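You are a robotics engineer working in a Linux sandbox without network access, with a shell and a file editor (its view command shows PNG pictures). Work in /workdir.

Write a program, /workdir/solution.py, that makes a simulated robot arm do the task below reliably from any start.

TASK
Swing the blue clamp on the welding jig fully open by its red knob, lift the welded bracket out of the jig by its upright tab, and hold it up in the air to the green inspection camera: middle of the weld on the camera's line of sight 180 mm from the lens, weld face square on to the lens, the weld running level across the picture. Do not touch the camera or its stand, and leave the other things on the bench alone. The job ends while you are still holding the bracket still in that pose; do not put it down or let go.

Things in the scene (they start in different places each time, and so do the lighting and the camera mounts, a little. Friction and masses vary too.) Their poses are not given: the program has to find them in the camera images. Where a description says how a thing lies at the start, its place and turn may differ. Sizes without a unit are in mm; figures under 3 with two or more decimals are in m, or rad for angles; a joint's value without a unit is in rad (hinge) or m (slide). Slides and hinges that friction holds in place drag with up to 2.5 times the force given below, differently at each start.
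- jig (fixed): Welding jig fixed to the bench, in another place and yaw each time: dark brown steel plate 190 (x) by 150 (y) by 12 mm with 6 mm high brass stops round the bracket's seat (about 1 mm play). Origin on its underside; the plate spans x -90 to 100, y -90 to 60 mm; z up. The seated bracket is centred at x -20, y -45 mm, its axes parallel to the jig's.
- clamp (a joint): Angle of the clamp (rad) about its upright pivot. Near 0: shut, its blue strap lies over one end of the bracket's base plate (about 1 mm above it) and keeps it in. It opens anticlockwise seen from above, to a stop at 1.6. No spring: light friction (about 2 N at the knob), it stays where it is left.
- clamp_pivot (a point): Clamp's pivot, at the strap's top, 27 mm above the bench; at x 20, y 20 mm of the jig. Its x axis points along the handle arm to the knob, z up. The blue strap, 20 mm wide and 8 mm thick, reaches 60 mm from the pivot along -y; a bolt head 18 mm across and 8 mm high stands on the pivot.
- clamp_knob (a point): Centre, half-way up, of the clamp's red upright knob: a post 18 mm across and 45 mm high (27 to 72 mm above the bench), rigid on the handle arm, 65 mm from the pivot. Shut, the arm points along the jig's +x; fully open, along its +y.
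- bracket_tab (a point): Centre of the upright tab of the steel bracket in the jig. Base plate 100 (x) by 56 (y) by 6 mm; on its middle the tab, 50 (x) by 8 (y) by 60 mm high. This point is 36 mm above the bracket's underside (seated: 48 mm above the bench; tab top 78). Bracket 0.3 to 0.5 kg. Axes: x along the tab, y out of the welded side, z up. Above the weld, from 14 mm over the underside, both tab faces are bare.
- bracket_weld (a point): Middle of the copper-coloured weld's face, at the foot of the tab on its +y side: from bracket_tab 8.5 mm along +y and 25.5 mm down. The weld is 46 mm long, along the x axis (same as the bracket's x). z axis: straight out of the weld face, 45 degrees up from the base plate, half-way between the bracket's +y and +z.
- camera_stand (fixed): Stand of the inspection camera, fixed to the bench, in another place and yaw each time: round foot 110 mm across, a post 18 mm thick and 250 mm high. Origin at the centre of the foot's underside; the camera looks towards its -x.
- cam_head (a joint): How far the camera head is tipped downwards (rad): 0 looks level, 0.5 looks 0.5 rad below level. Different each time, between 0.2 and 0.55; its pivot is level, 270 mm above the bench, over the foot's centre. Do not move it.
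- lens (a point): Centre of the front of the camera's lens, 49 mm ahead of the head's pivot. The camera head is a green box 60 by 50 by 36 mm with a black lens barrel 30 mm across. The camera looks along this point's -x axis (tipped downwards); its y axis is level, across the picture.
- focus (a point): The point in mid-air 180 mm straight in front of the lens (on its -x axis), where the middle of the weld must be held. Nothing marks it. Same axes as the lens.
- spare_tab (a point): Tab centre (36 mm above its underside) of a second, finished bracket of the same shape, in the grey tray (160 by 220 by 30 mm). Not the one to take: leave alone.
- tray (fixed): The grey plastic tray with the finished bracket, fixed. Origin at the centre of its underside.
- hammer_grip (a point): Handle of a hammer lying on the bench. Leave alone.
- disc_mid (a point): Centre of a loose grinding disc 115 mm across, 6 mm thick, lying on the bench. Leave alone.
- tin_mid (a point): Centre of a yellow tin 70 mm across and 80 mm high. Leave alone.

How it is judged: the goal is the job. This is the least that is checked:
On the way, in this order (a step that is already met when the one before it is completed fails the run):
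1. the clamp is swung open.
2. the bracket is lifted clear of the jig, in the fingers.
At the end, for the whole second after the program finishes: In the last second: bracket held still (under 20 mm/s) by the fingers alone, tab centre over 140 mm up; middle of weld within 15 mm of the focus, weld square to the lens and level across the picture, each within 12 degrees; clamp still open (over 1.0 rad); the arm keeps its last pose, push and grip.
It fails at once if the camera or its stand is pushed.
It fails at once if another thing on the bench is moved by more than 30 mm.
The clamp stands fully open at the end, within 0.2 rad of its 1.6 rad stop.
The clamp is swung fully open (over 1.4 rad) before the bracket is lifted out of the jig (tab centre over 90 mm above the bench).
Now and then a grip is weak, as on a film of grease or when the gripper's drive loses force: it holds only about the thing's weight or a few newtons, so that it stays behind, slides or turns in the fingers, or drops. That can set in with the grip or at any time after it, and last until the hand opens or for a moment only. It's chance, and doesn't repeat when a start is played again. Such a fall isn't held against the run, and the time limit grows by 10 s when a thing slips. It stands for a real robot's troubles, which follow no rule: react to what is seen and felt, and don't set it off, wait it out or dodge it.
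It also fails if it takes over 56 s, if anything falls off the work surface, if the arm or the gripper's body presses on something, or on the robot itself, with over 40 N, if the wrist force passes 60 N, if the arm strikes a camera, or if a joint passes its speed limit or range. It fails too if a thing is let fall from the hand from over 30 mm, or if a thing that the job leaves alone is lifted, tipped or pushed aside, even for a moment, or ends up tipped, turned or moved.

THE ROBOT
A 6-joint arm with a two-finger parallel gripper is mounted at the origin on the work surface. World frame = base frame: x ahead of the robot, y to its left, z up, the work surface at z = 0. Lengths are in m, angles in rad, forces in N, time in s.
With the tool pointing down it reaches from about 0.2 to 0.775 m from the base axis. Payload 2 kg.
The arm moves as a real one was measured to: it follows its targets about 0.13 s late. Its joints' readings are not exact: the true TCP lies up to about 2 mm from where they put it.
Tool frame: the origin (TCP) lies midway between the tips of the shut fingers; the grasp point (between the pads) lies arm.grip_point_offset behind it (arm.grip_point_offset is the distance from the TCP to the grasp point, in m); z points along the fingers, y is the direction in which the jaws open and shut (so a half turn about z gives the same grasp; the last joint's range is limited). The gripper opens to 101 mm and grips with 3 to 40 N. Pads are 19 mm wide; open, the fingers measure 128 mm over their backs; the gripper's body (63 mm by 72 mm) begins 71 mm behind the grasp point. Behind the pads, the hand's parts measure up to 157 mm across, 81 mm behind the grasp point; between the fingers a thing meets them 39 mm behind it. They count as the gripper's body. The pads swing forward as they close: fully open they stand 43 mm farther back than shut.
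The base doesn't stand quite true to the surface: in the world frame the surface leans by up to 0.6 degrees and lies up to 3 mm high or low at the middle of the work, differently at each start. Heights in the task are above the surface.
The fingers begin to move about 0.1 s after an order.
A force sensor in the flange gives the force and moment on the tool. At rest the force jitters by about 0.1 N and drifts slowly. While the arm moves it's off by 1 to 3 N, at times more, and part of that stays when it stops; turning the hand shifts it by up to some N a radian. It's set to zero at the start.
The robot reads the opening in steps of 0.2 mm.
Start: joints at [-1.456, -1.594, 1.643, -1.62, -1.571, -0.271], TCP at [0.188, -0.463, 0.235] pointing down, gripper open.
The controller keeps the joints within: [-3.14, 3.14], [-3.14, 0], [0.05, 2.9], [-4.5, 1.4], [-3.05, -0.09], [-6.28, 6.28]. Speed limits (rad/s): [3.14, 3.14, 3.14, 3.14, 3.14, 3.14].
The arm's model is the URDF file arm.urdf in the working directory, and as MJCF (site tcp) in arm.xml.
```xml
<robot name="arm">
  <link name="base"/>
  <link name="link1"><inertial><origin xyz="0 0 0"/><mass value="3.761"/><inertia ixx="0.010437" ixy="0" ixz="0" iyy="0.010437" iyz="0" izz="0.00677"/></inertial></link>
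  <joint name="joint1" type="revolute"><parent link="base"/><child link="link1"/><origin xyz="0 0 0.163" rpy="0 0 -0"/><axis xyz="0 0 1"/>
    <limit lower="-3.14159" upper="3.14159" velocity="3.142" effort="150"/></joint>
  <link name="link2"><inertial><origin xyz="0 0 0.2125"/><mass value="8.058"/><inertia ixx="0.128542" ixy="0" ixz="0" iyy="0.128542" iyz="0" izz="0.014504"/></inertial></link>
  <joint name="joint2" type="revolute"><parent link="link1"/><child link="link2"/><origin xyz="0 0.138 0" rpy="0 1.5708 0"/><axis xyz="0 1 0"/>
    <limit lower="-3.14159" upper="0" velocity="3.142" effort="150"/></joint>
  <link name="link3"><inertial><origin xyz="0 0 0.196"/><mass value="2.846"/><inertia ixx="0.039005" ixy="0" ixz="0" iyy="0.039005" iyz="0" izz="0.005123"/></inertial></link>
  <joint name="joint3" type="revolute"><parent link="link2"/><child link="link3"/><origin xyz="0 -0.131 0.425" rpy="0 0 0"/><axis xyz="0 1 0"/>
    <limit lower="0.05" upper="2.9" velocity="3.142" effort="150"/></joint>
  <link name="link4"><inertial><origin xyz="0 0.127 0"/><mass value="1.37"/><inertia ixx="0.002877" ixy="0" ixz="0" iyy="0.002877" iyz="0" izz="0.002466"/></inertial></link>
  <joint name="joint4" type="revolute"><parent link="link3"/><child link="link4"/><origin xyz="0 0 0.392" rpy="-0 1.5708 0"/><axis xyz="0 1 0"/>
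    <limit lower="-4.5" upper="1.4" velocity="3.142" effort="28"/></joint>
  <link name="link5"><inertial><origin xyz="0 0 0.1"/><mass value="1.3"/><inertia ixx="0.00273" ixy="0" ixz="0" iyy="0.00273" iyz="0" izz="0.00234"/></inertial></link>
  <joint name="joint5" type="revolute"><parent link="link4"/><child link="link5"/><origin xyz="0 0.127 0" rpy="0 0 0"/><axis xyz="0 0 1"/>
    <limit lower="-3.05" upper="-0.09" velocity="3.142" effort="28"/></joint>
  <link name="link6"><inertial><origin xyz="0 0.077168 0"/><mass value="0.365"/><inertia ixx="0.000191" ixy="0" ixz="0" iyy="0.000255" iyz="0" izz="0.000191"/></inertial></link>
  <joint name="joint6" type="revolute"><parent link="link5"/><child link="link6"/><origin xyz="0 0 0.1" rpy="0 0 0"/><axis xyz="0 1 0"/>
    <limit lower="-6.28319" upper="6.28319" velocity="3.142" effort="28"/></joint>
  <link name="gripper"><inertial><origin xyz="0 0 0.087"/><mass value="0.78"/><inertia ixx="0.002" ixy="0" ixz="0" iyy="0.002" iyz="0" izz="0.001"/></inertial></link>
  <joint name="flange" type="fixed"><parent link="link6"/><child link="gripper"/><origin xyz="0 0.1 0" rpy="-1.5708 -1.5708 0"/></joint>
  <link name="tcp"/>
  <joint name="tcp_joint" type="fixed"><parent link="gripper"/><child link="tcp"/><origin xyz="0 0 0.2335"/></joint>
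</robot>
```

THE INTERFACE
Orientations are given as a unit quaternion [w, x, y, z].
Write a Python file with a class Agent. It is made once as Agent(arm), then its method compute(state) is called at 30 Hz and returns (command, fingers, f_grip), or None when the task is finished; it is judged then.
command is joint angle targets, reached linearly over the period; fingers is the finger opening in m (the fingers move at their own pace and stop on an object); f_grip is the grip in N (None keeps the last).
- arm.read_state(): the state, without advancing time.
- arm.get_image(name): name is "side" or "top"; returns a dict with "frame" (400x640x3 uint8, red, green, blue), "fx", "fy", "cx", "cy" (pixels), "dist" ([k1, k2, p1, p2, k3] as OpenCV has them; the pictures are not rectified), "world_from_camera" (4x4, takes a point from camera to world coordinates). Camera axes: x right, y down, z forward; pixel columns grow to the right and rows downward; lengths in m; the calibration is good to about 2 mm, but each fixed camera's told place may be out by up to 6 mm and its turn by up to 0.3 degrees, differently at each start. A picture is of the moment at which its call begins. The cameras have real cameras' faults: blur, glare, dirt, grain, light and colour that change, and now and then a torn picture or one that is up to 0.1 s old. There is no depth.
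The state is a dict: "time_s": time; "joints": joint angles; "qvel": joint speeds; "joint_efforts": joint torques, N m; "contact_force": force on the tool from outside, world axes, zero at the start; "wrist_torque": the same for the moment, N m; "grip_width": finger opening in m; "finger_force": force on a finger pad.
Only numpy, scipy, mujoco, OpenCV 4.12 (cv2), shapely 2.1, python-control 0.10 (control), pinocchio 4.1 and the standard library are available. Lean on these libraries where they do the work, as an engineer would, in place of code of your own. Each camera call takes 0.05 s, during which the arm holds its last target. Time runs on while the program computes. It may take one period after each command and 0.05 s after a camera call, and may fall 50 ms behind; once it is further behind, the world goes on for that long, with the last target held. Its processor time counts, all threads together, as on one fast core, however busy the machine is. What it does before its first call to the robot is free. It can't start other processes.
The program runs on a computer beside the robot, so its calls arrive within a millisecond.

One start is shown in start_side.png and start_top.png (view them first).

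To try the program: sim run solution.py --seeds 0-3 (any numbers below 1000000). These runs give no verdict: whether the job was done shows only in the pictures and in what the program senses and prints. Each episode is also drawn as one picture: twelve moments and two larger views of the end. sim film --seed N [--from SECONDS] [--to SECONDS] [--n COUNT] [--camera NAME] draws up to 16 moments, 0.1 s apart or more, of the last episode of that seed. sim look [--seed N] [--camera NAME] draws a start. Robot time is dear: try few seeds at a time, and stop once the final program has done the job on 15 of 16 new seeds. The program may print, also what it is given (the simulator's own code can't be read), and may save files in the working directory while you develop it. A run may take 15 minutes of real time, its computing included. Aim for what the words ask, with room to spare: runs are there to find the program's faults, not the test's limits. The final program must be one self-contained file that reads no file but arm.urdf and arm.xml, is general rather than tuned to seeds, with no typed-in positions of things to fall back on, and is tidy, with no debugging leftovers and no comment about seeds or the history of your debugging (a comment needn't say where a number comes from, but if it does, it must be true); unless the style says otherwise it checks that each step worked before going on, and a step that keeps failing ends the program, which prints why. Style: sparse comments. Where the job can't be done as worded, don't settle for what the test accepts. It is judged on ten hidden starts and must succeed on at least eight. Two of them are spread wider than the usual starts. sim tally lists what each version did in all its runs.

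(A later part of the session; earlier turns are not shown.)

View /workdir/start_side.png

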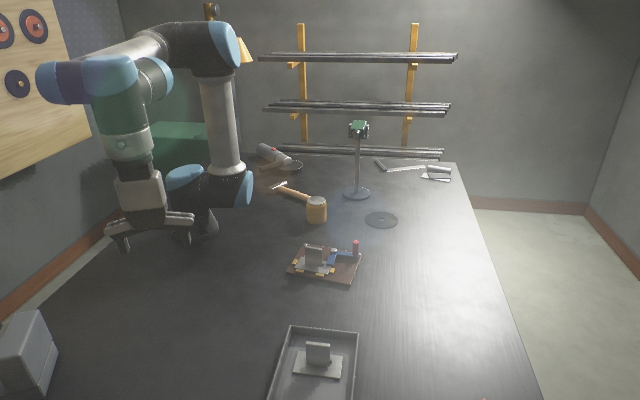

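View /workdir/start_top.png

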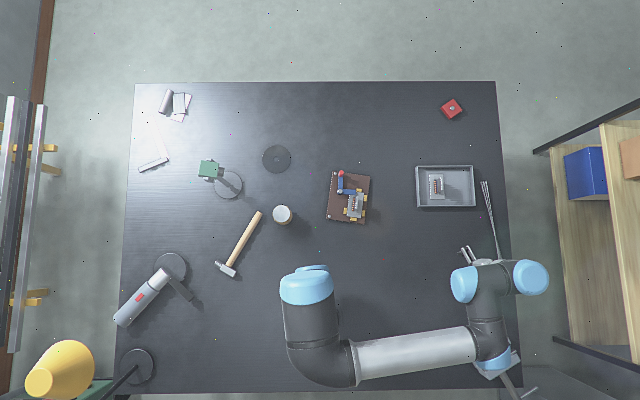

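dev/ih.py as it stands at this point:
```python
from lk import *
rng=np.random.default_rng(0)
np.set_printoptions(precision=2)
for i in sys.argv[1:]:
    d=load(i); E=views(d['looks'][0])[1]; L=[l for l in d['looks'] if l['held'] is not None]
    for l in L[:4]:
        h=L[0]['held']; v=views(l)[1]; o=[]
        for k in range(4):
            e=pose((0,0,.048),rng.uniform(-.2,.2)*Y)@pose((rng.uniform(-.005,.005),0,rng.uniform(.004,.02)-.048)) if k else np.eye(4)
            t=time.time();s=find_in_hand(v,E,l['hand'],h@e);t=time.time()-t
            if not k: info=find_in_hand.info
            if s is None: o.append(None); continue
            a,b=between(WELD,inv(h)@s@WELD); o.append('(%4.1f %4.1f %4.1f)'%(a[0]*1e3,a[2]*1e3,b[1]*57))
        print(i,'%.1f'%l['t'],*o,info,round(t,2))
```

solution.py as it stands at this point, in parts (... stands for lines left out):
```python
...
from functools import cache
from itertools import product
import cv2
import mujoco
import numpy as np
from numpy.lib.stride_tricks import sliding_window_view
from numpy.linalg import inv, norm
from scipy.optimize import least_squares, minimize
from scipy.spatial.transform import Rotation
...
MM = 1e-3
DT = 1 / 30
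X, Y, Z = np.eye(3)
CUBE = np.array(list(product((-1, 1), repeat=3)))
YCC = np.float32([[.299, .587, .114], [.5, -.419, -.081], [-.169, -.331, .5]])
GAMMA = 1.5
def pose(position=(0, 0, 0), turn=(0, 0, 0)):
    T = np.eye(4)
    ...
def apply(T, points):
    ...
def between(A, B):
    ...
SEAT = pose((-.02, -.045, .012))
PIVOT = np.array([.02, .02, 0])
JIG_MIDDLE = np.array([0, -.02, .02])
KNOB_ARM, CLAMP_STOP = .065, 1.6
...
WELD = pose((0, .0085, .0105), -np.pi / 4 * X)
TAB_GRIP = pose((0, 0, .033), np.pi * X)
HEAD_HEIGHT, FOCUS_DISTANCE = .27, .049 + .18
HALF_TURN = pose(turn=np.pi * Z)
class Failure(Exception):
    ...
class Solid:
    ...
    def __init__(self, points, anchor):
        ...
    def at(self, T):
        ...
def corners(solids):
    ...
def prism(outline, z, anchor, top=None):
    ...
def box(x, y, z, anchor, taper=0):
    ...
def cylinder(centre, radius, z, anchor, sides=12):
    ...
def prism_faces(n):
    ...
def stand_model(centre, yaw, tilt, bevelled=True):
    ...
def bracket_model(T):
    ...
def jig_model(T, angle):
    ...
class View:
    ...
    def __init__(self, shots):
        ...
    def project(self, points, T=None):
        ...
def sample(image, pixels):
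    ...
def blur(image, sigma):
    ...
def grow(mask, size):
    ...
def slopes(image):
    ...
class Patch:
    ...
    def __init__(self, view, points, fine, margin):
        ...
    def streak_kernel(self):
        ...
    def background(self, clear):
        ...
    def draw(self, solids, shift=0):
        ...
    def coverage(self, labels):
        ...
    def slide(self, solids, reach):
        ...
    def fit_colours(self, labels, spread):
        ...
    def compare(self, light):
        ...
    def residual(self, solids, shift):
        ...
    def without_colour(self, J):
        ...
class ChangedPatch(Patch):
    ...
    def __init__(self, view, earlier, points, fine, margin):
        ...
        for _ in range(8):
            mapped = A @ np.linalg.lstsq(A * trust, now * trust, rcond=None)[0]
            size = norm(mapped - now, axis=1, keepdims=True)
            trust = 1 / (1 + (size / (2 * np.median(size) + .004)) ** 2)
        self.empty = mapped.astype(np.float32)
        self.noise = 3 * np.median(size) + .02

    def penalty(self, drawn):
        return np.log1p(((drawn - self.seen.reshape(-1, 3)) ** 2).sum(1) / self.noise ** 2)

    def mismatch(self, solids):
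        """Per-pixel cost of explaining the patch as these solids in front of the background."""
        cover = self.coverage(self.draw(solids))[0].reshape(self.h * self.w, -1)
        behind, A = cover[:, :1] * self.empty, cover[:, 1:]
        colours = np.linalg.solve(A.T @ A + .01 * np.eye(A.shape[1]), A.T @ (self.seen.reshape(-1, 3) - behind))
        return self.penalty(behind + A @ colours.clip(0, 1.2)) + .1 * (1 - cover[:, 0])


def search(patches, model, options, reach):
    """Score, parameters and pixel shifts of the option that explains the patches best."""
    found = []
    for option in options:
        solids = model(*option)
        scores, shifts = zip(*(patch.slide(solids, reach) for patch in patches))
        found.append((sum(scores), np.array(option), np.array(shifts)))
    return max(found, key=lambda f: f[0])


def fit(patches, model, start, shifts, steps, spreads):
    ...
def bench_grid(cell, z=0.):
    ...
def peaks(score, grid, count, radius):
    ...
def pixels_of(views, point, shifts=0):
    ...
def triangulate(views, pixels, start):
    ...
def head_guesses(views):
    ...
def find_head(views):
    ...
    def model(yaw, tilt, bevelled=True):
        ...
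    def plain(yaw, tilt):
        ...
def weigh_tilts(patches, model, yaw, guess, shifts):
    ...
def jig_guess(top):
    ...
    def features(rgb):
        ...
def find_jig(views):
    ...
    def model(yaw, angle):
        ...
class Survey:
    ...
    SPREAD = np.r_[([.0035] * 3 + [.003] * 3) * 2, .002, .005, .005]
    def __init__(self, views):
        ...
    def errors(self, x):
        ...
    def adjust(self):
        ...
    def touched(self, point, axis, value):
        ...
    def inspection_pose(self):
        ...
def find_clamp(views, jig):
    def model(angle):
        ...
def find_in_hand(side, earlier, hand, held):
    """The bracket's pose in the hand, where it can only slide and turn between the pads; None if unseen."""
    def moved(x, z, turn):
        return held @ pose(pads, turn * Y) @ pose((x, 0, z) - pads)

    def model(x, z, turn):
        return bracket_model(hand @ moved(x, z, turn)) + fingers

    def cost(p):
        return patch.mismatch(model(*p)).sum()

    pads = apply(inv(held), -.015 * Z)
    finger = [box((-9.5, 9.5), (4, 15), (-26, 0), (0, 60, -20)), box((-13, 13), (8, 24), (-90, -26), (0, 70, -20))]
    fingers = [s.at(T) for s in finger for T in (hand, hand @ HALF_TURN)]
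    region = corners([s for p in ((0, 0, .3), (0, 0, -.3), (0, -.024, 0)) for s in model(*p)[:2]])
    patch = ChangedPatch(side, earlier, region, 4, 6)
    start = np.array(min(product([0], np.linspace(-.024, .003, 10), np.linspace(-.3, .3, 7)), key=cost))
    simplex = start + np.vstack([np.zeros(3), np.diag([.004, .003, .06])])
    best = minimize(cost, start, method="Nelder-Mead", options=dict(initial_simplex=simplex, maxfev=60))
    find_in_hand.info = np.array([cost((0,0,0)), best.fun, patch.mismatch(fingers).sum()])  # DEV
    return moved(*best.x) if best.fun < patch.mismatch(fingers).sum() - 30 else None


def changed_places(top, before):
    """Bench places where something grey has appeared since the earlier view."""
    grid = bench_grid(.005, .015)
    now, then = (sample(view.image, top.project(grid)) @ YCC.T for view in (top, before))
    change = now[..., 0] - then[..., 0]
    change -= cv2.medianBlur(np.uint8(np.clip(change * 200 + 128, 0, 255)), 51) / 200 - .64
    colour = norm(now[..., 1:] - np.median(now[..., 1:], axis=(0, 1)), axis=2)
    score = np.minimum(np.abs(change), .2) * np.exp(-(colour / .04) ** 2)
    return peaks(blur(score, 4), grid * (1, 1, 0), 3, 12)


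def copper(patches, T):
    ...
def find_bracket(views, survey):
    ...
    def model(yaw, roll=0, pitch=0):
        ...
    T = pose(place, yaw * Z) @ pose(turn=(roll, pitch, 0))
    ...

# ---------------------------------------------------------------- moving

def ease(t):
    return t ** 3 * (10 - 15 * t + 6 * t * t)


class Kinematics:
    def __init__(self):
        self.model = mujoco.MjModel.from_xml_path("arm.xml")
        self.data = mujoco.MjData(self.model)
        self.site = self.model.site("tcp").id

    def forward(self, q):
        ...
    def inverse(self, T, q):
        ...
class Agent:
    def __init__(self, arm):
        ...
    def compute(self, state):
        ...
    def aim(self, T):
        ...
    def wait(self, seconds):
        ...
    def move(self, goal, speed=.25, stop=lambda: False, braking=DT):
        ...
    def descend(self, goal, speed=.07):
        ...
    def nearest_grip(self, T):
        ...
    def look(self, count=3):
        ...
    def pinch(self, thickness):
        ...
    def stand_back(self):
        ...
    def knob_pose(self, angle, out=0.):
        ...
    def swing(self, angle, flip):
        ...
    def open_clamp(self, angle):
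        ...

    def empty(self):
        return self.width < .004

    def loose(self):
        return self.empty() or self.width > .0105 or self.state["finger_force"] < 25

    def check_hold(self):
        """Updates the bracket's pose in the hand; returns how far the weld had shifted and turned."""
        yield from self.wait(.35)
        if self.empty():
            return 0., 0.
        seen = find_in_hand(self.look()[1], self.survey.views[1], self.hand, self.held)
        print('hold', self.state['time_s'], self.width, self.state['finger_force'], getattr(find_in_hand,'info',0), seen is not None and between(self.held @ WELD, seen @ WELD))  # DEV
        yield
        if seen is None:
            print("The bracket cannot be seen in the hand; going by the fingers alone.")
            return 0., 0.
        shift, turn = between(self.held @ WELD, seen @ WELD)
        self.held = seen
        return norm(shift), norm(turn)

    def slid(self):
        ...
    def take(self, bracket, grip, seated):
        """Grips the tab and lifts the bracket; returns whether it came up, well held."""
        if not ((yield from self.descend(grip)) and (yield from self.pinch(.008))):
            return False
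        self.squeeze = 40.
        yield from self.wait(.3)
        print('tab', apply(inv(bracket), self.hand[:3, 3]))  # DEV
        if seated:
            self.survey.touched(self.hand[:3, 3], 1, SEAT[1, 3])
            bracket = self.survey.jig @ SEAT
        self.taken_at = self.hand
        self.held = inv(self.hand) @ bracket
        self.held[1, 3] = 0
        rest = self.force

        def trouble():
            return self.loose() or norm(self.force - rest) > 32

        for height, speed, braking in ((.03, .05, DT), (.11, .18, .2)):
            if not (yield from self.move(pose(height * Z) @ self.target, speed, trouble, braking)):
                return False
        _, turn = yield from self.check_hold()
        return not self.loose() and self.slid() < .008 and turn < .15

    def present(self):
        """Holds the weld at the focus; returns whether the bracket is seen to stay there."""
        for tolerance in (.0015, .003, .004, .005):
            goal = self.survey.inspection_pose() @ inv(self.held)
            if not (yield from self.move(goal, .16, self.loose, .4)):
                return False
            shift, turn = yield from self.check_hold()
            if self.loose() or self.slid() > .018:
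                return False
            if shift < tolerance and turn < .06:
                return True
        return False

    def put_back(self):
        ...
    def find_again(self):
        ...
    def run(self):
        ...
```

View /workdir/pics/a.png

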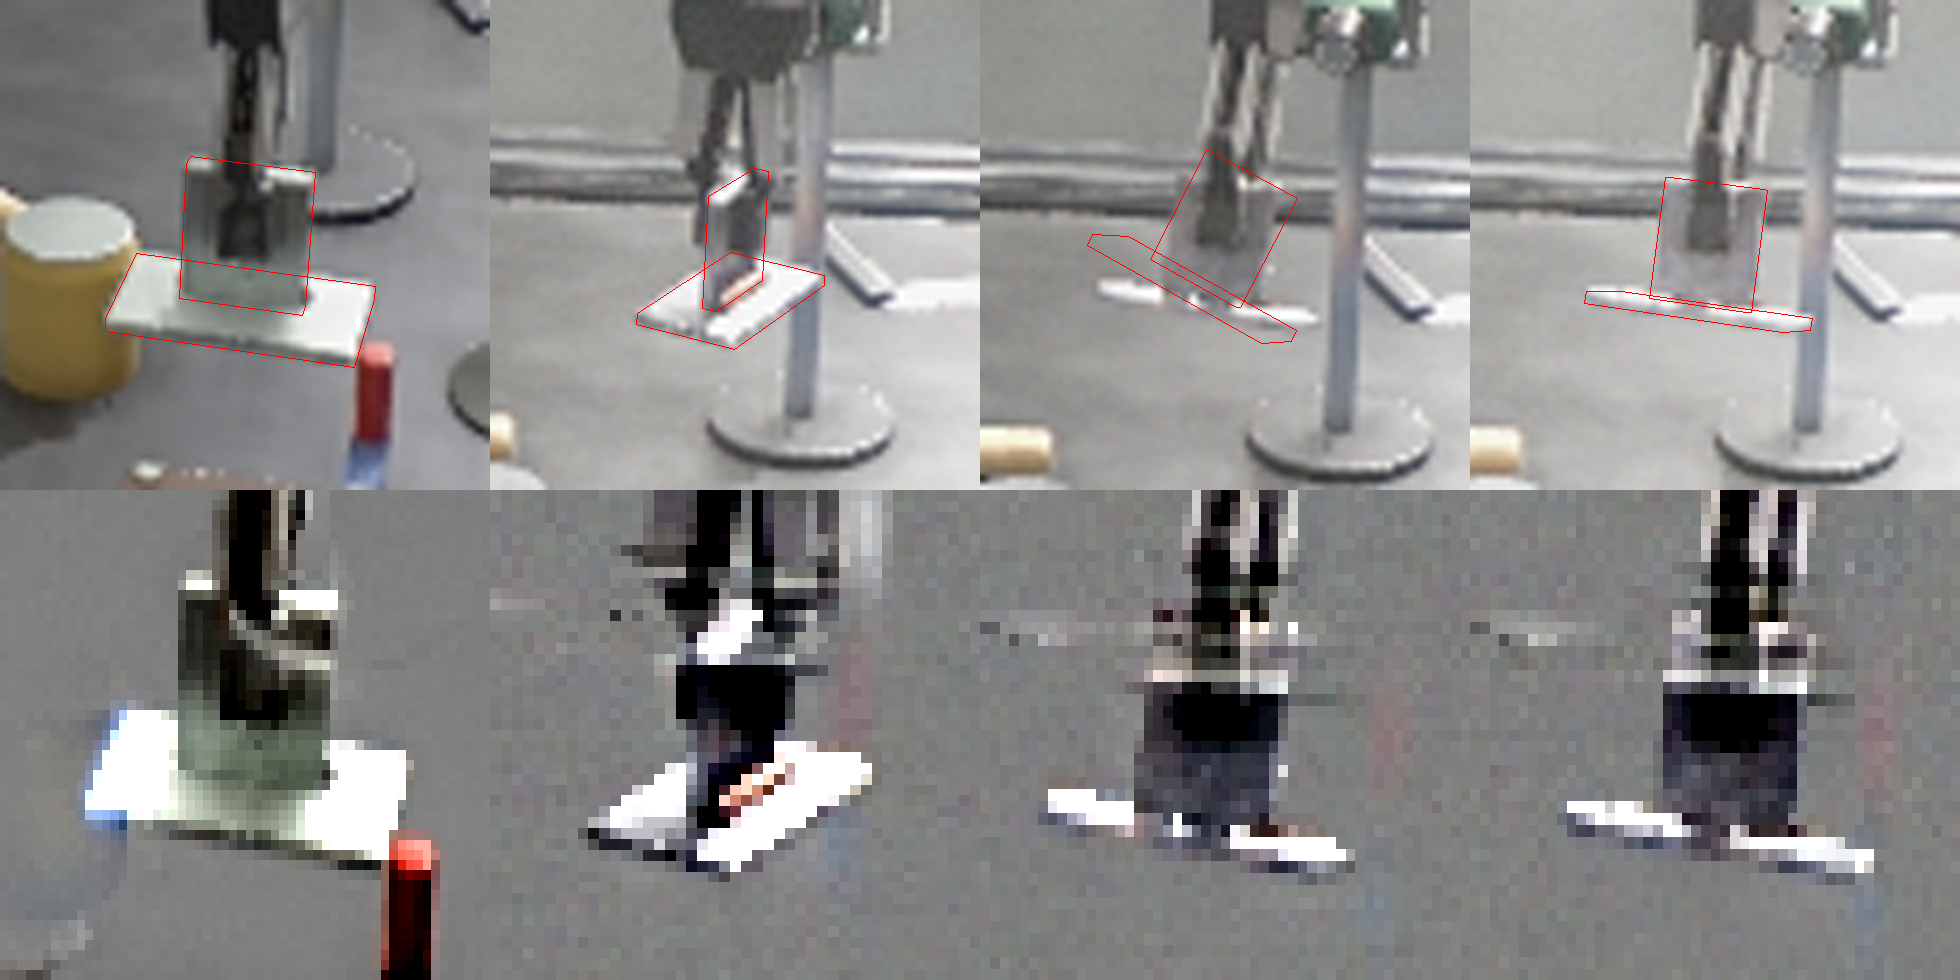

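```bash
cd /workdir; python3 - <<'E'
s=open('dev/p1.py').read()
a=s.index("    def penalty(");b=s.index("def search(patches")
s=s[:a]+'''    def mismatch(self, solids):
        """Cost of explaining the patch as these solids, perhaps unevenly lit, before the background."""
        seen = self.seen.reshape(-1, 3)
        cover = self.coverage(self.draw(solids))[0].reshape(len(seen), -1)
        clear, A = cover[:, 0], cover[:, 1:]
        want = seen - clear[:, None] * self.empty
        colours = np.linalg.solve(A.T @ A + .01 * np.eye(A.shape[1]), A.T @ want).clip(0, 1.2)
        cost = np.log1p(((A @ colours - want) ** 2).sum(1) / self.noise ** 2)
        return clear @ cost + (1 - clear) @ (np.minimum(cost, 1.5) + .1)


'''+s[b:]
open('dev/p1.py','w').write(s)
s=open('dev/p2.py').read()
s=s.replace("patch.mismatch(model(*p)).sum()","patch.mismatch(model(*p))")
a=s.index("    start = np.array(min(");b=s.index("def changed_places")
s=s[:a]+'''    starts = (min(product([0], np.linspace(-.024, .003, 10), np.linspace(-.3, .3, 7)), key=cost),
              min(product(np.linspace(-.008, .008, 5), np.linspace(-.009, .009, 7), [0]), key=cost))
    simplex = np.vstack([np.zeros(3), np.diag([.004, .003, .06])])
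    fits = [minimize(cost, p, method="Nelder-Mead", options=dict(initial_simplex=p + simplex, maxfev=50))
            for p in starts]
    best = min(fits, key=lambda f: f.fun)
    find_in_hand.info = np.array([cost((0,0,0)), best.fun, patch.mismatch(fingers)])  # DEV
    return moved(*best.x) if best.fun < patch.mismatch(fingers) - 30 else None


'''+s[b:]
open('dev/p2.py','w').write(s)
s=open('dev/p3.py').read()
a=s.index("    def check_hold");b=s.index("    def take(")
s=s[:a]+'''    def see_hold(self):
        """The bracket's pose in the hand as the side camera sees it."""
        yield from self.wait(.35)
        if self.loose():
            return self.held
        seen = find_in_hand(self.look()[1], self.survey.views[1], self.hand, self.held)
        print('hold', self.state['time_s'], round(self.state['finger_force']), find_in_hand.info.round(), seen is not None and np.ravel(between(self.held @ WELD, seen @ WELD))[[0,2,4]])  # DEV
        yield
        if seen is None:
            print("The bracket cannot be seen in the hand; going by the fingers alone.")
            return self.held
        return seen

'''+s[b:]
s=s.replace('''        _, turn = yield from self.check_hold()
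        return not self.loose() and self.slid() < .008 and turn < .15
''','''        seen = yield from self.see_hold()
        return not self.loose() and sag(seen) < .008
''')
s=s.replace('''            shift, turn = yield from self.check_hold()
            if self.loose() or self.slid() > .018:
                return False
            if shift < tolerance and turn < .06:
''','''            seen = yield from self.see_hold()
            if self.loose() or sag(seen) > .018:
                return False
            shift, turn = between(self.held @ WELD, seen @ WELD)
            self.held = seen
            if norm(shift) < tolerance and norm(turn) < .06:
''')
s=s.replace("class Kinematics:",'''def sag(held):
    """How far the bracket has slid out of the fingers."""
    return inv(held)[2, 3] - TAB_GRIP[2, 3]


class Kinematics:''')
open('dev/p3.py','w').write(s)
E
cat dev/p1.py dev/p2.py dev/p3.py > solution.py; sed -i "s/for l in L\[:4\]/for l in L[-3:]/; s/h=L\[0\]\['held'\]/h=L[0 if int(i)<7 else -1]['held']/" dev/ih.py; echo 0 1 2 3 4 5 6 8 9 10 11 12 13 14 20 | xargs -n4 -P4 python3 dev/ih.py | sort -n
```

```text
0 18.7 ( 1.9  0.1  3.6) ( 2.0  0.7  1.1) ( 1.9  0.7  2.1) ( 1.9  0.5  1.5) [1780.16 1650.57 2370.94] 0.29
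0 22.8 ( 4.2  0.8 -0.1) ( 4.5  0.6 -0.4) ( 4.2  0.8 -0.2) ( 4.3  0.5 -0.3) [ 884.15  774.98 1750.14] 0.19
1 19.0 ( 0.8  0.8 -0.2) ( 0.6  1.0 -0.1) ( 0.9  1.0 -0.3) ( 0.9  1.0 -0.3) [1795.81 1757.72 2667.21] 0.22
1 21.4 (-0.1  1.4  1.0) (-0.1  1.5  0.9) (-0.1  1.5  1.0) (-0.0  1.4  0.8) [ 743.48  669.59 1435.52] 0.21
2 23.0 (-0.8  0.1  1.9) (-0.6  0.3  2.4) (-0.7  1.0  1.7) (-0.6  0.1  2.6) [2043.31 1902.41 3532.34] 0.25
2 26.4 (-1.1 -0.3 -0.0) (-1.2 -1.5  0.3) (-1.1 -0.3 -0.0) (-1.1 -1.6  0.2) [ 723.1   688.97 1400.72] 0.21
3 41.8 ( 1.3 -3.3 -0.7) ( 1.3 -3.3 -0.7) ( 1.2 -3.2 -0.6) ( 1.3 -3.3 -0.6) [ 750.3   591.1  1286.16] 0.21
3 42.9 ( 1.9 -3.3 -0.9) ( 1.8 -2.9 -1.2) ( 1.8 -3.0 -1.2) ( 1.8 -3.4 -0.8) [ 798.73  642.36 1263.33] 0.2
3 44.0 ( 1.2 -3.2 -0.5) ( 1.6 -3.0 -0.3) ( 1.2 -3.2 -0.5) ( 1.0 -3.0 -0.3) [ 774.64  603.91 1369.98] 0.21
4 17.6 ( 1.3  2.4  0.7) ( 1.3  2.4  0.9) ( 1.7  2.2  0.5) ( 1.3  2.3  0.9) [1498.36 1330.41 2427.71] 0.22
4 21.8 ( 0.8  2.7  0.0) ( 0.4  2.4  0.6) (-1.0  2.4  0.7) (-0.2  2.4  0.4) [481.68 457.17 841.21] 0.14
5 18.3 ( 1.0 -0.7  0.8) ( 0.9 -0.6  0.6) ( 0.9 -0.6  0.8) ( 0.6 -0.7  0.7) [1629.78 1593.19 2361.83] 0.23
5 22.5 ( 0.4 -1.3 -0.3) ( 0.4 -1.2 -0.3) ( 0.4 -1.2 -0.2) ( 0.3 -1.2 -0.2) [591.73 562.04 943.06] 0.16
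5 23.6 ( 1.2 -1.2 -1.5) ( 1.2 -1.1 -1.4) ( 0.8 -1.2 -0.9) ( 1.0 -1.2 -1.1) [549.03 527.16 833.3 ] 0.15
6 18.4 (-0.3  1.7  0.9) (-0.1  1.7  0.8) (-0.2  1.3 -0.2) (-0.1  1.7  0.8) [1377.76 1286.06 2291.52] 0.23
6 22.2 (-0.3 -0.4  0.6) (-1.0 -0.4  0.6) (-1.0 -0.4  0.6) (-1.0 -0.4  0.6) [437.1  413.04 962.48] 0.22
8 24.4 (-91.2 -22.4 -29.4) (-31.2 30.4 -16.1) (-110.9 33.1 -17.6) (-16.5 44.4 -15.0) [2379.09 1900.64 2113.52] 0.41
8 35.5 (-2.1 -0.3 -1.1) ( 0.7 -1.1 -1.0) (-1.3 -2.9  2.9) (-1.3 -0.8  3.0) [2231.62 2157.4  3446.66] 0.35
8 39.6 (-1.5 -2.4  2.6) (-1.7 -2.2  2.4) (-2.5 -2.2  2.4) (-2.5 -2.2  2.4) [ 822.55  706.32 1418.72] 0.27
9 25.3 None None None None [1723.93 1545.51 1550.56] 0.36
9 33.8 ( 0.1  0.7 -0.4) (-0.7  1.4  3.8) (-2.5 -2.2 -2.7) (-0.2  0.6 -1.4) [1203.45 1189.67 1760.12] 0.17
9 36.1 (-0.8 -0.2  0.0) (-0.8 -0.8  0.8) (-1.1 -0.8  0.8) (-0.8 -0.8  0.8) [594.38 582.16 950.57] 0.17
10 26.7 None None None None [1238.95 1106.36 1104.07] 0.36
10 34.6 (-0.1 -0.3  0.4) ( 0.0 -0.1  1.5) ( 0.4 -0.1  1.2) ( 1.2 -0.4  0.5) [1089.2  1083.65 1852.37] 0.2
10 37.6 ( 0.8 -2.0  1.1) ( 1.5 -1.9  1.0) ( 1.5 -1.9  1.0) ( 1.4 -1.9  1.1) [ 544.17  433.73 1107.09] 0.18
11 21.4 (-68.7 38.2 18.4) (-51.8 15.4 -20.4) None (-133.3 -45.7 -27.7) [1866.33 1619.87 1713.57] 0.37
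11 28.9 (-0.5 -0.1 -0.3) (-0.4 -0.4 -0.2) (-1.1 -0.1 -0.7) (-4.6 -0.4 -1.5) [1763.9  1759.56 2499.02] 0.36
11 32.7 (-1.3 -0.1 -0.7) (-1.0 -0.2 -0.6) (-1.1  0.4 -1.0) (-1.5  0.2 -0.3) [ 729.79  677.67 1560.08] 0.21
12 20.0 ( 2.5  3.2 -0.5) ( 2.4  3.5 -0.3) ( 2.3  3.6 -0.1) ( 2.3  3.6 -0.2) [1826.11 1714.87 2478.72] 0.31
12 23.2 ( 0.1  0.2 -0.1) ( 0.0  0.4 -0.3) (-0.7  0.9  0.9) ( 0.0  0.3 -0.2) [ 666.57  666.2  1408.65] 0.29
12 24.2 ( 0.1 -0.3 -0.3) ( 0.3 -0.3 -0.5) ( 0.1 -0.3 -0.5) ( 0.1 -0.3 -0.4) [ 560.02  550.21 1404.78] 0.22
13 31.4 ( 1.4  1.8  0.6) ( 1.4  1.9  0.6) ( 1.4  1.9  0.6) ( 1.4  1.8  0.6) [1806.23 1694.52 2658.87] 0.27
13 33.9 ( 0.0 -0.0 -0.0) ( 2.4  0.3 -0.2) (-0.1 -0.0  0.1) ( 1.6  0.6  1.0) [ 829.91  828.39 1599.44] 0.24
13 34.9 (-0.5 -0.7  0.3) (-0.4 -0.7  0.4) (-0.6 -0.7  0.4) (-0.3 -0.3 -0.0) [ 857.84  826.52 1599.7 ] 0.24
14 40.2 ( 1.4 -2.4 -0.6) ( 1.6 -3.3 -1.1) ( 1.4 -2.7 -0.3) ( 1.4 -2.6 -0.2) [ 706.98  668.3  1086.19] 0.24
14 41.6 ( 0.6 -0.0 -0.1) ( 0.6 -0.0 -0.1) ( 0.6  0.1 -0.0) ( 0.7 -0.1 -0.2) [ 595.18  590.15 1067.29] 0.24
14 43.0 (-0.1 -1.5 -0.5) (-0.2 -1.4 -0.4) ( 0.1 -2.0 -1.2) (-0.0 -1.7 -0.8) [ 756.92  718.22 1121.65] 0.23
20 35.5 ( 1.1 -0.2  0.5) ( 1.1 -0.1  0.2) ( 1.3 -0.2  0.5) ( 1.0 -0.0  0.2) [1857.8  1793.45 3764.63] 0.29
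20 39.8 ( 0.2 -0.2  0.2) (-0.5 -0.3  0.7) ( 0.1 -0.3  0.2) ( 0.1 -0.1  0.2) [ 644.42  639.42 1201.62] 0.22
20 40.8 (-0.3  0.3  0.2) (-0.1  0.1  0.4) ( 0.0  0.3  0.3) (-0.4  0.3  0.2) [ 664.86  657.98 1191.34] 0.23
```

```bash
cd /workdir; python3 - <<'E'
s=open('dev/p2.py').read()
s=s.replace("    return moved(*best.x) if best.fun < patch.mismatch(fingers) - 30 else None","    between_pads = np.all(np.abs(best.x) < (.025, .033, .7))\n    return moved(*best.x) if between_pads and best.fun < patch.mismatch(fingers) - 30 else None")
open('dev/p2.py','w').write(s)
s=open('dev/p3.py').read()
s=s.replace('''norm(turn) < .06:
''','''norm(turn) < .06:
                miss, _ = between(self.hand @ seen @ WELD, self.survey.inspection_pose() @ WELD)
                print(f"Holding the weld {norm(miss) / MM:.1f} mm from the estimated focus.")
''')
open('dev/p3.py','w').write(s)
E
cat dev/p1.py dev/p2.py dev/p3.py | grep -v '# DEV' > solution.py; grep -n "print(" solution.py; wc -l solution.py; awk 'length>115' solution.py; sim run solution.py --seeds 100-107
```

```text
676:            print("Giving up:", why)
812:            print("The bracket cannot be seen in the hand; going by the fingers alone.")
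852:                print(f"Holding the weld {norm(miss) / MM:.1f} mm from the estimated focus.")
902:            print("The grip on the bracket did not hold.")
910 solution.py
seed 100: ran (28.02 s, 5.12 s of it while the program computed)
  peaks (forces smoothed over 0.04 s; joint_speed as a share of its limit): {'wrist_N': 16.61, 'joint_speed': 0.63}
  printed:
    Holding the weld 0.6 mm from the estimated focus.
seed 101: ran (26.89 s, 4.59 s of it while the program computed)
  peaks (forces smoothed over 0.04 s; joint_speed as a share of its limit): {'wrist_N': 17.5, 'joint_speed': 0.58}
  printed:
    Holding the weld 0.4 mm from the estimated focus.
seed 102: ran (25.31 s, 3.61 s of it while the program computed)
  peaks (forces smoothed over 0.04 s; joint_speed as a share of its limit): {'wrist_N': 13.09, 'joint_speed': 0.61}
  printed:
    Holding the weld 1.3 mm from the estimated focus.
seed 103: ran (26.7 s, 4.67 s of it while the program computed)
  peaks (forces smoothed over 0.04 s; joint_speed as a share of its limit): {'wrist_N': 18.4, 'joint_speed': 0.61}
  printed:
    Holding the weld 1.5 mm from the estimated focus.
seed 104: ran (26.76 s, 4.66 s of it while the program computed)
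  peaks (forces smoothed over 0.04 s; joint_speed as a share of its limit): {'wrist_N': 14.55, 'joint_speed': 0.46}
  printed:
    Holding the weld 1.5 mm from the estimated focus.
seed 105: ran (27.79 s, 4.72 s of it while the program computed)
  peaks (forces smoothed over 0.04 s; joint_speed as a share of its limit): {'wrist_N': 12.84, 'joint_speed': 0.61}
  printed:
    Holding the weld 1.3 mm from the estimated focus.
seed 106: ran (26.47 s, 3.57 s of it while the program computed)
  peaks (forces smoothed over 0.04 s; joint_speed as a share of its limit): {'wrist_N': 12.67, 'joint_speed': 0.6}
  printed:
    Holding the weld 0.5 mm from the estimated focus.
seed 107: ran (27.21 s, 3.64 s of it while the program computed)
  peaks (forces smoothed over 0.04 s; joint_speed as a share of its limit): {'wrist_N': 15.62, 'joint_speed': 0.44}
  printed:
    Holding the weld 1.4 mm from the estimated focus.
seed 100 drawn, picture: /workdir/pics/film_48_100.png
seed 101 drawn, picture: /workdir/pics/film_48_101.png
seed 102 drawn, picture: /workdir/pics/film_48_102.png
seed 103 drawn, picture: /workdir/pics/film_48_103.png
seed 104 drawn, picture: /workdir/pics/film_48_104.png
seed 105 drawn, picture: /workdir/pics/film_48_105.png
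seed 106 drawn, picture: /workdir/pics/film_48_106.png
seed 107 drawn, picture: /workdir/pics/film_48_107.png
8 run
```

```bash
cd /workdir; sim run solution.py --seeds 108-115 | grep -v drawn; sim tally | tail -5; python3 - <<'E'
import cv2,glob,numpy as np
for n,r in (('a',range(100,108)),('b',range(108,116))):
    T=[]
    for i in r:
        im=cv2.imread(glob.glob(f'pics/film_*_{i}.png')[0])
        t=cv2.resize(np.hstack([im[750:1050,70:430],im[750:1050,790:1030]]),None,fx=1.5,fy=1.5,interpolation=cv2.INTER_CUBIC)
        cv2.putText(t,str(i),(5,22),0,.8,(0,255,255),2);T.append(t)
    cv2.imwrite(f'pics/{n}.png',np.vstack([np.hstack(T[k:k+2]) for k in range(0,8,2)]))
E
```

View /workdir/pics/a.png

View /workdir/pics/b.png

```text
seed 108: ran (26.57 s, 4.63 s of it while the program computed)
  peaks (forces smoothed over 0.04 s; joint_speed as a share of its limit): {'wrist_N': 11.85, 'joint_speed': 0.61}
  printed:
    Holding the weld 1.0 mm from the estimated focus.
seed 109: ran (25.8 s, 4.37 s of it while the program computed)
  peaks (forces smoothed over 0.04 s; joint_speed as a share of its limit): {'wrist_N': 20.56, 'joint_speed': 0.64}
  printed:
    Holding the weld 1.7 mm from the estimated focus.
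seed 110: ran (26.87 s, 3.73 s of it while the program computed)
  peaks (forces smoothed over 0.04 s; joint_speed as a share of its limit): {'wrist_N': 20.22, 'joint_speed': 0.45}
  printed:
    Holding the weld 0.6 mm from the estimated focus.
seed 111: ran (25.67 s, 3.51 s of it while the program computed)
  peaks (forces smoothed over 0.04 s; joint_speed as a share of its limit): {'wrist_N': 14.62, 'joint_speed': 0.68}
  printed:
    Holding the weld 1.2 mm from the estimated focus.
seed 112: ran (24.64 s, 3.71 s of it while the program computed)
  peaks (forces smoothed over 0.04 s; joint_speed as a share of its limit): {'wrist_N': 10.87, 'joint_speed': 0.46}
  printed:
    Holding the weld 0.6 mm from the estimated focus.
seed 113: ran (26.35 s, 4.15 s of it while the program computed)
  peaks (forces smoothed over 0.04 s; joint_speed as a share of its limit): {'wrist_N': 11.53, 'joint_speed': 0.62}
  printed:
    Holding the weld 1.7 mm from the estimated focus.
seed 114: ran (28.24 s, 5.01 s of it while the program computed)
  peaks (forces smoothed over 0.04 s; joint_speed as a share of its limit): {'wrist_N': 13.0, 'joint_speed': 0.46}
  printed:
    Holding the weld 1.2 mm from the estimated focus.
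seed 115: ran (27.78 s, 4.68 s of it while the program computed)
  peaks (forces smoothed over 0.04 s; joint_speed as a share of its limit): {'wrist_N': 14.47, 'joint_speed': 0.6}
  printed:
    Holding the weld 1.4 mm from the estimated focus.
8 run
version 4, dev/trial.py: 2 runs, on seeds 0-1; peak wrist force 16 N, highest fall 0 mm, largest shift of a thing to be left alone 0 mm
version 5, dev/trial.py: 6 runs, on seeds 2-7; peak wrist force 18 N, highest fall 0 mm, largest shift of a thing to be left alone 0 mm
version 6, dev/trial.py: 4 runs, on seeds 8-11; peak wrist force 21 N, highest fall 125 mm, largest shift of a thing to be left alone 0 mm
version 7, dev/trial.py: 4 runs, on seeds 12-14,20; peak wrist force 23 N, highest fall 119 mm, largest shift of a thing to be left alone 0 mm
version 8, solution.py as it stands: 16 runs, on seeds 100-115; peak wrist force 21 N, highest fall 0 mm, largest shift of a thing to be left alone 0 mm
```

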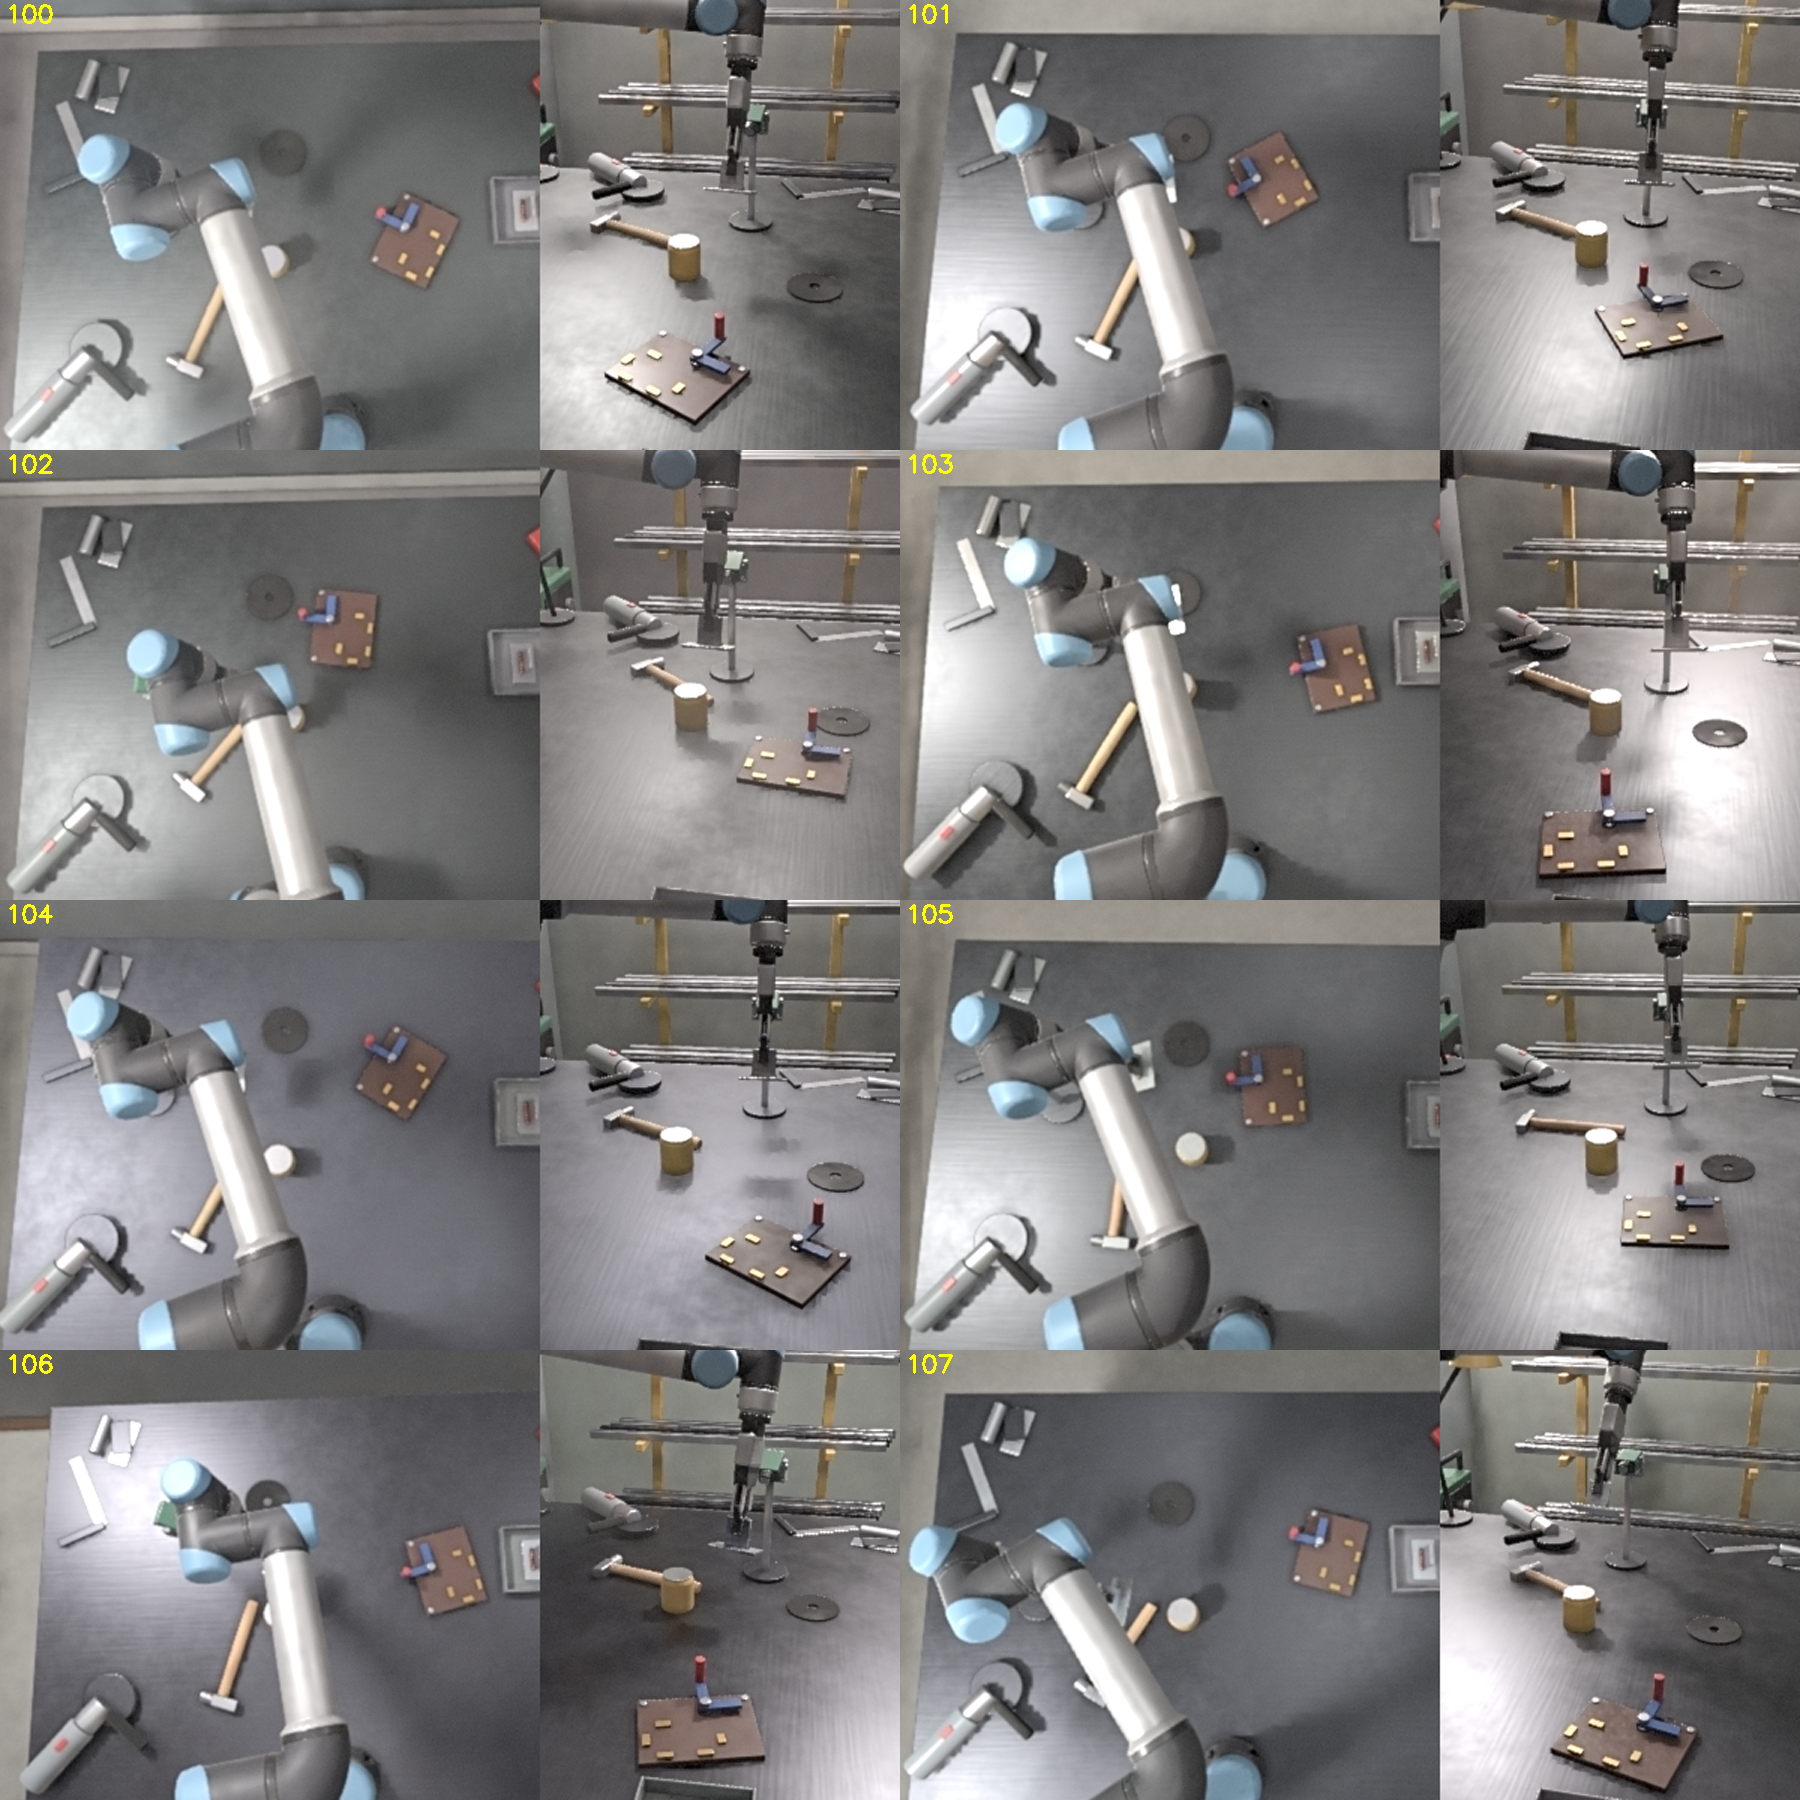

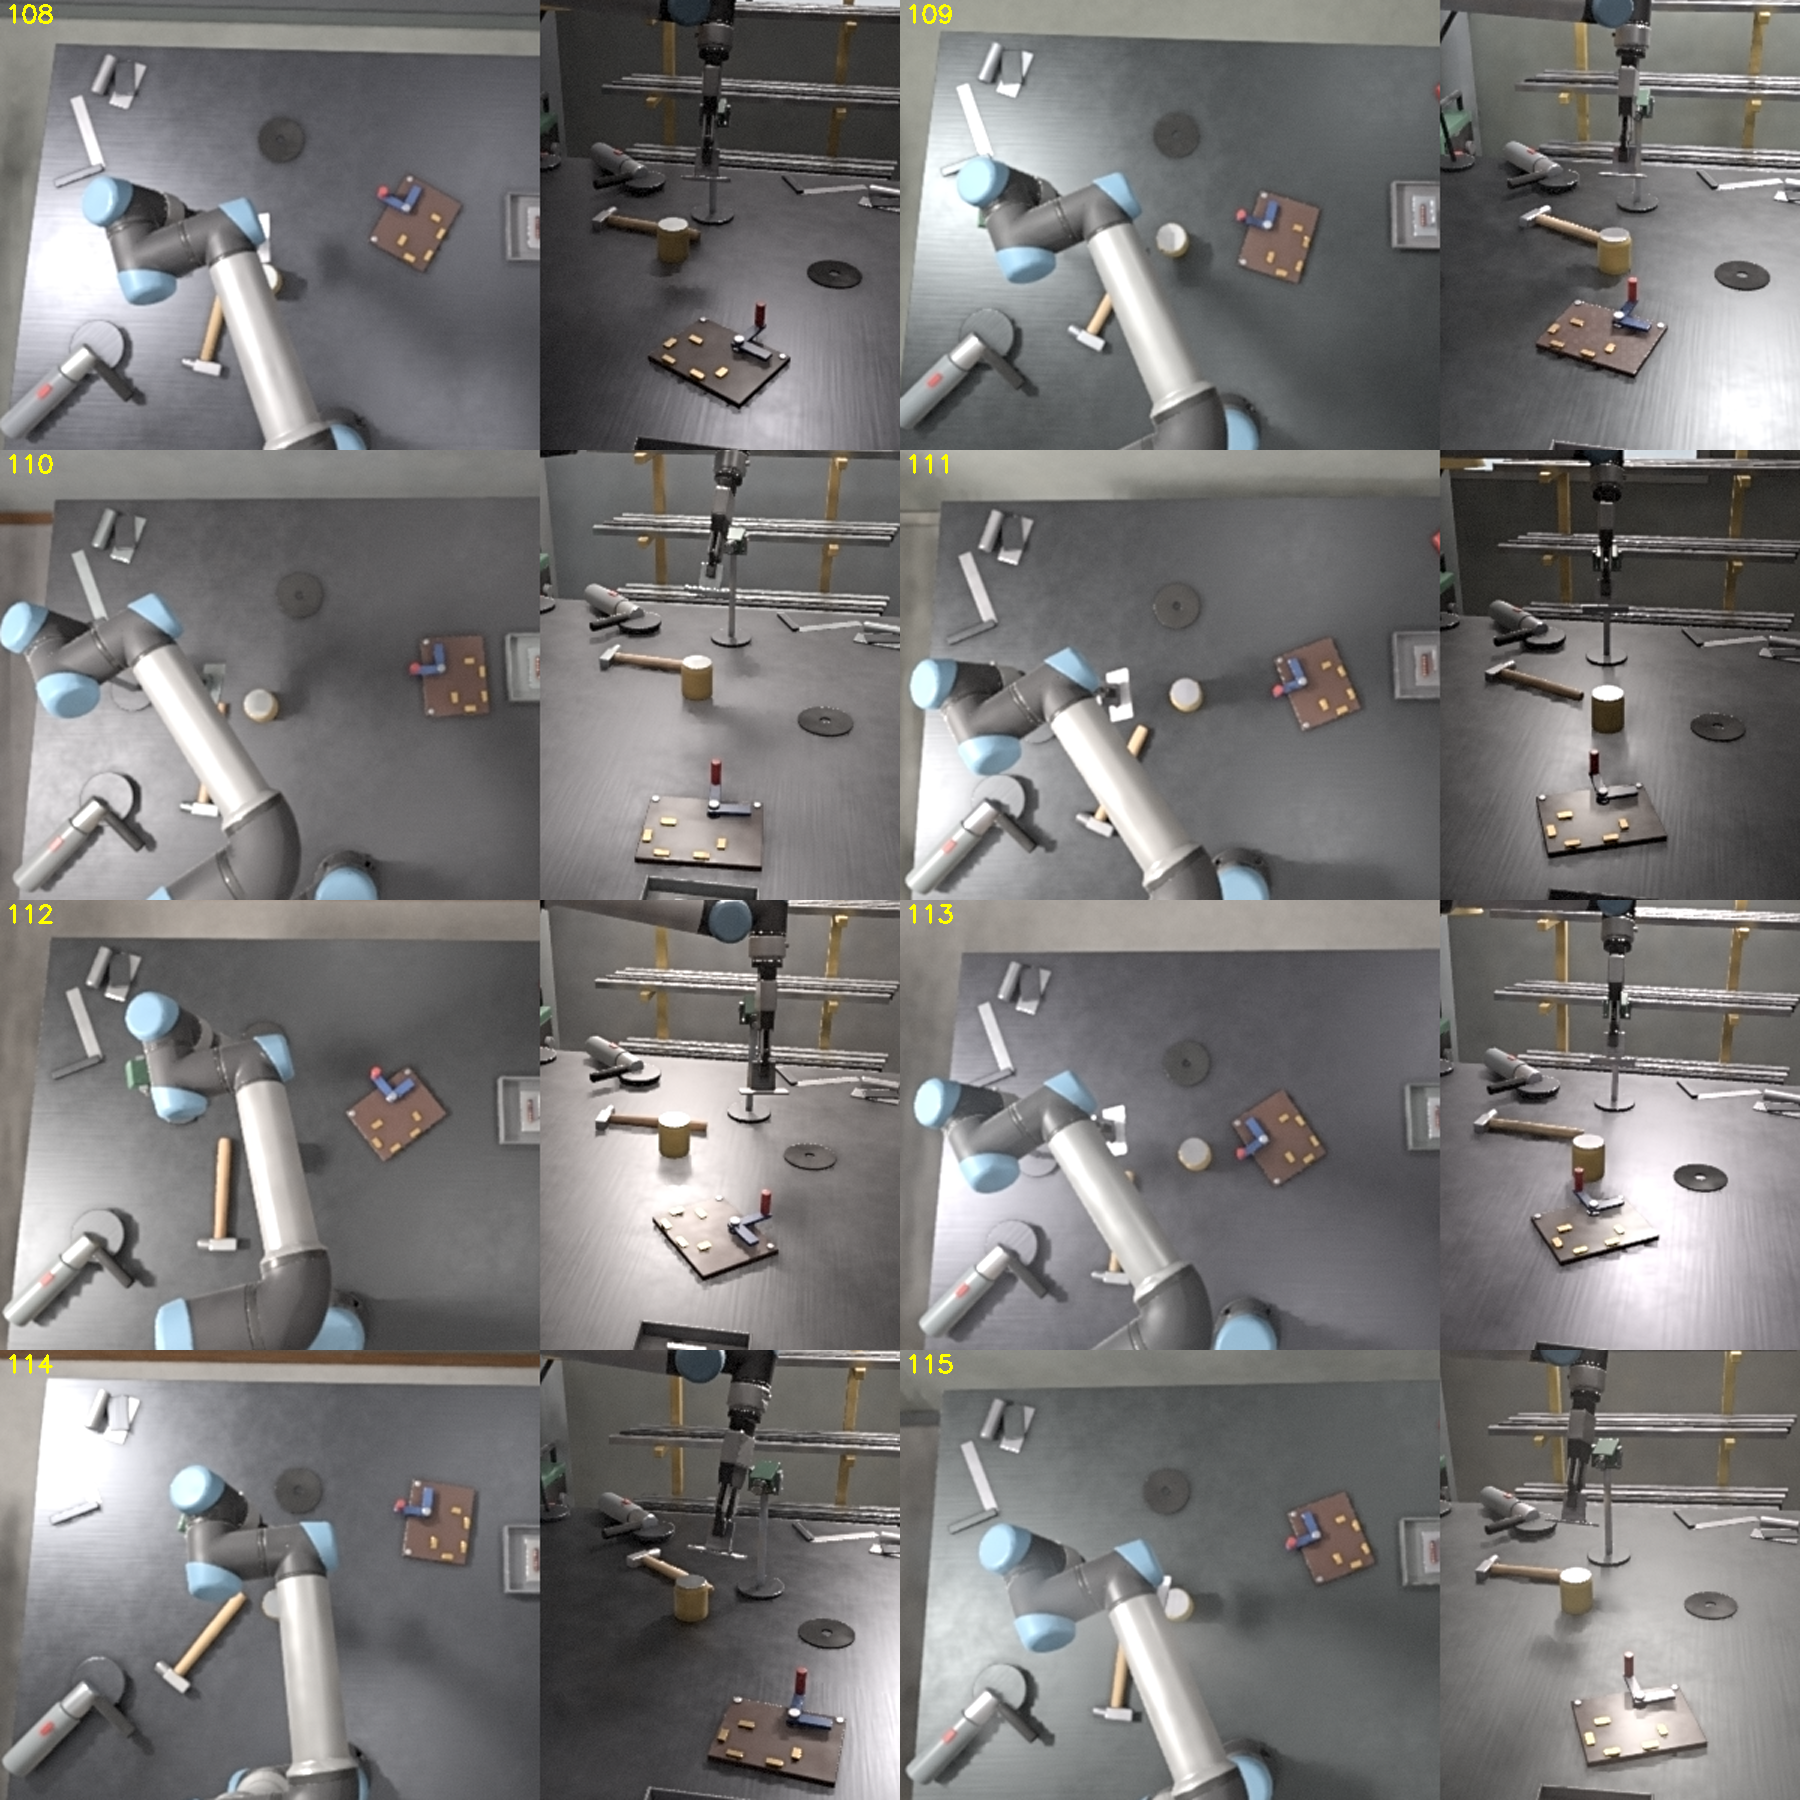

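```bash
cd /workdir; python3 - <<'E'
from solution import *
s=Survey.__new__(Survey)
for yaw,t in ((1.3,.2),(1.8,.55)):
    s.head,s.head_yaw,s.head_tilt=np.array([.5,.4,.27]),yaw,t; B=s.inspection_pose()
    look=-np.array([np.cos(yaw)*np.cos(t),np.sin(yaw)*np.cos(t),np.sin(t)])
    weld=apply(B,[0,.0085,.036-.0255]); n=(B[:3,1]+B[:3,2])/2**.5
    print(norm(weld-(s.head+.229*look)).round(6),(n@-look).round(6),B[2,0].round(6),apply(B,[0,0,.036])[2].round(3))
import ast,re
src=open('solution.py').read()
print('unused:',[n.name for n in ast.walk(ast.parse(src)) if isinstance(n,(ast.FunctionDef,ast.ClassDef)) and len(re.findall(r'\b'+n.name+r'\b',src))<2])
E
grep -n -i "#\|seed\|\.info" solution.py
```

```text
0.0 1.0 0.0 0.25
0.0 1.0 0.0 0.177
unused: ['Agent', 'compute']
39:# In the jig's frame.
44:# In the bracket's frame. The fingertips stop short of the lens's view of the weld.
55:# ---------------------------------------------------------------- shapes (sizes in mm)
138:# ---------------------------------------------------------------- matching shapes to pictures
273:            tolerance = np.where(error[:, 0] < 0, 1.7 * noise, 2.5 * noise)  # glints count for less
286:        shade += .15 * (shade - blur(shade, 1))  # the cameras sharpen brightness and smear colour
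365:# ---------------------------------------------------------------- finding things
623:# ---------------------------------------------------------------- moving
```

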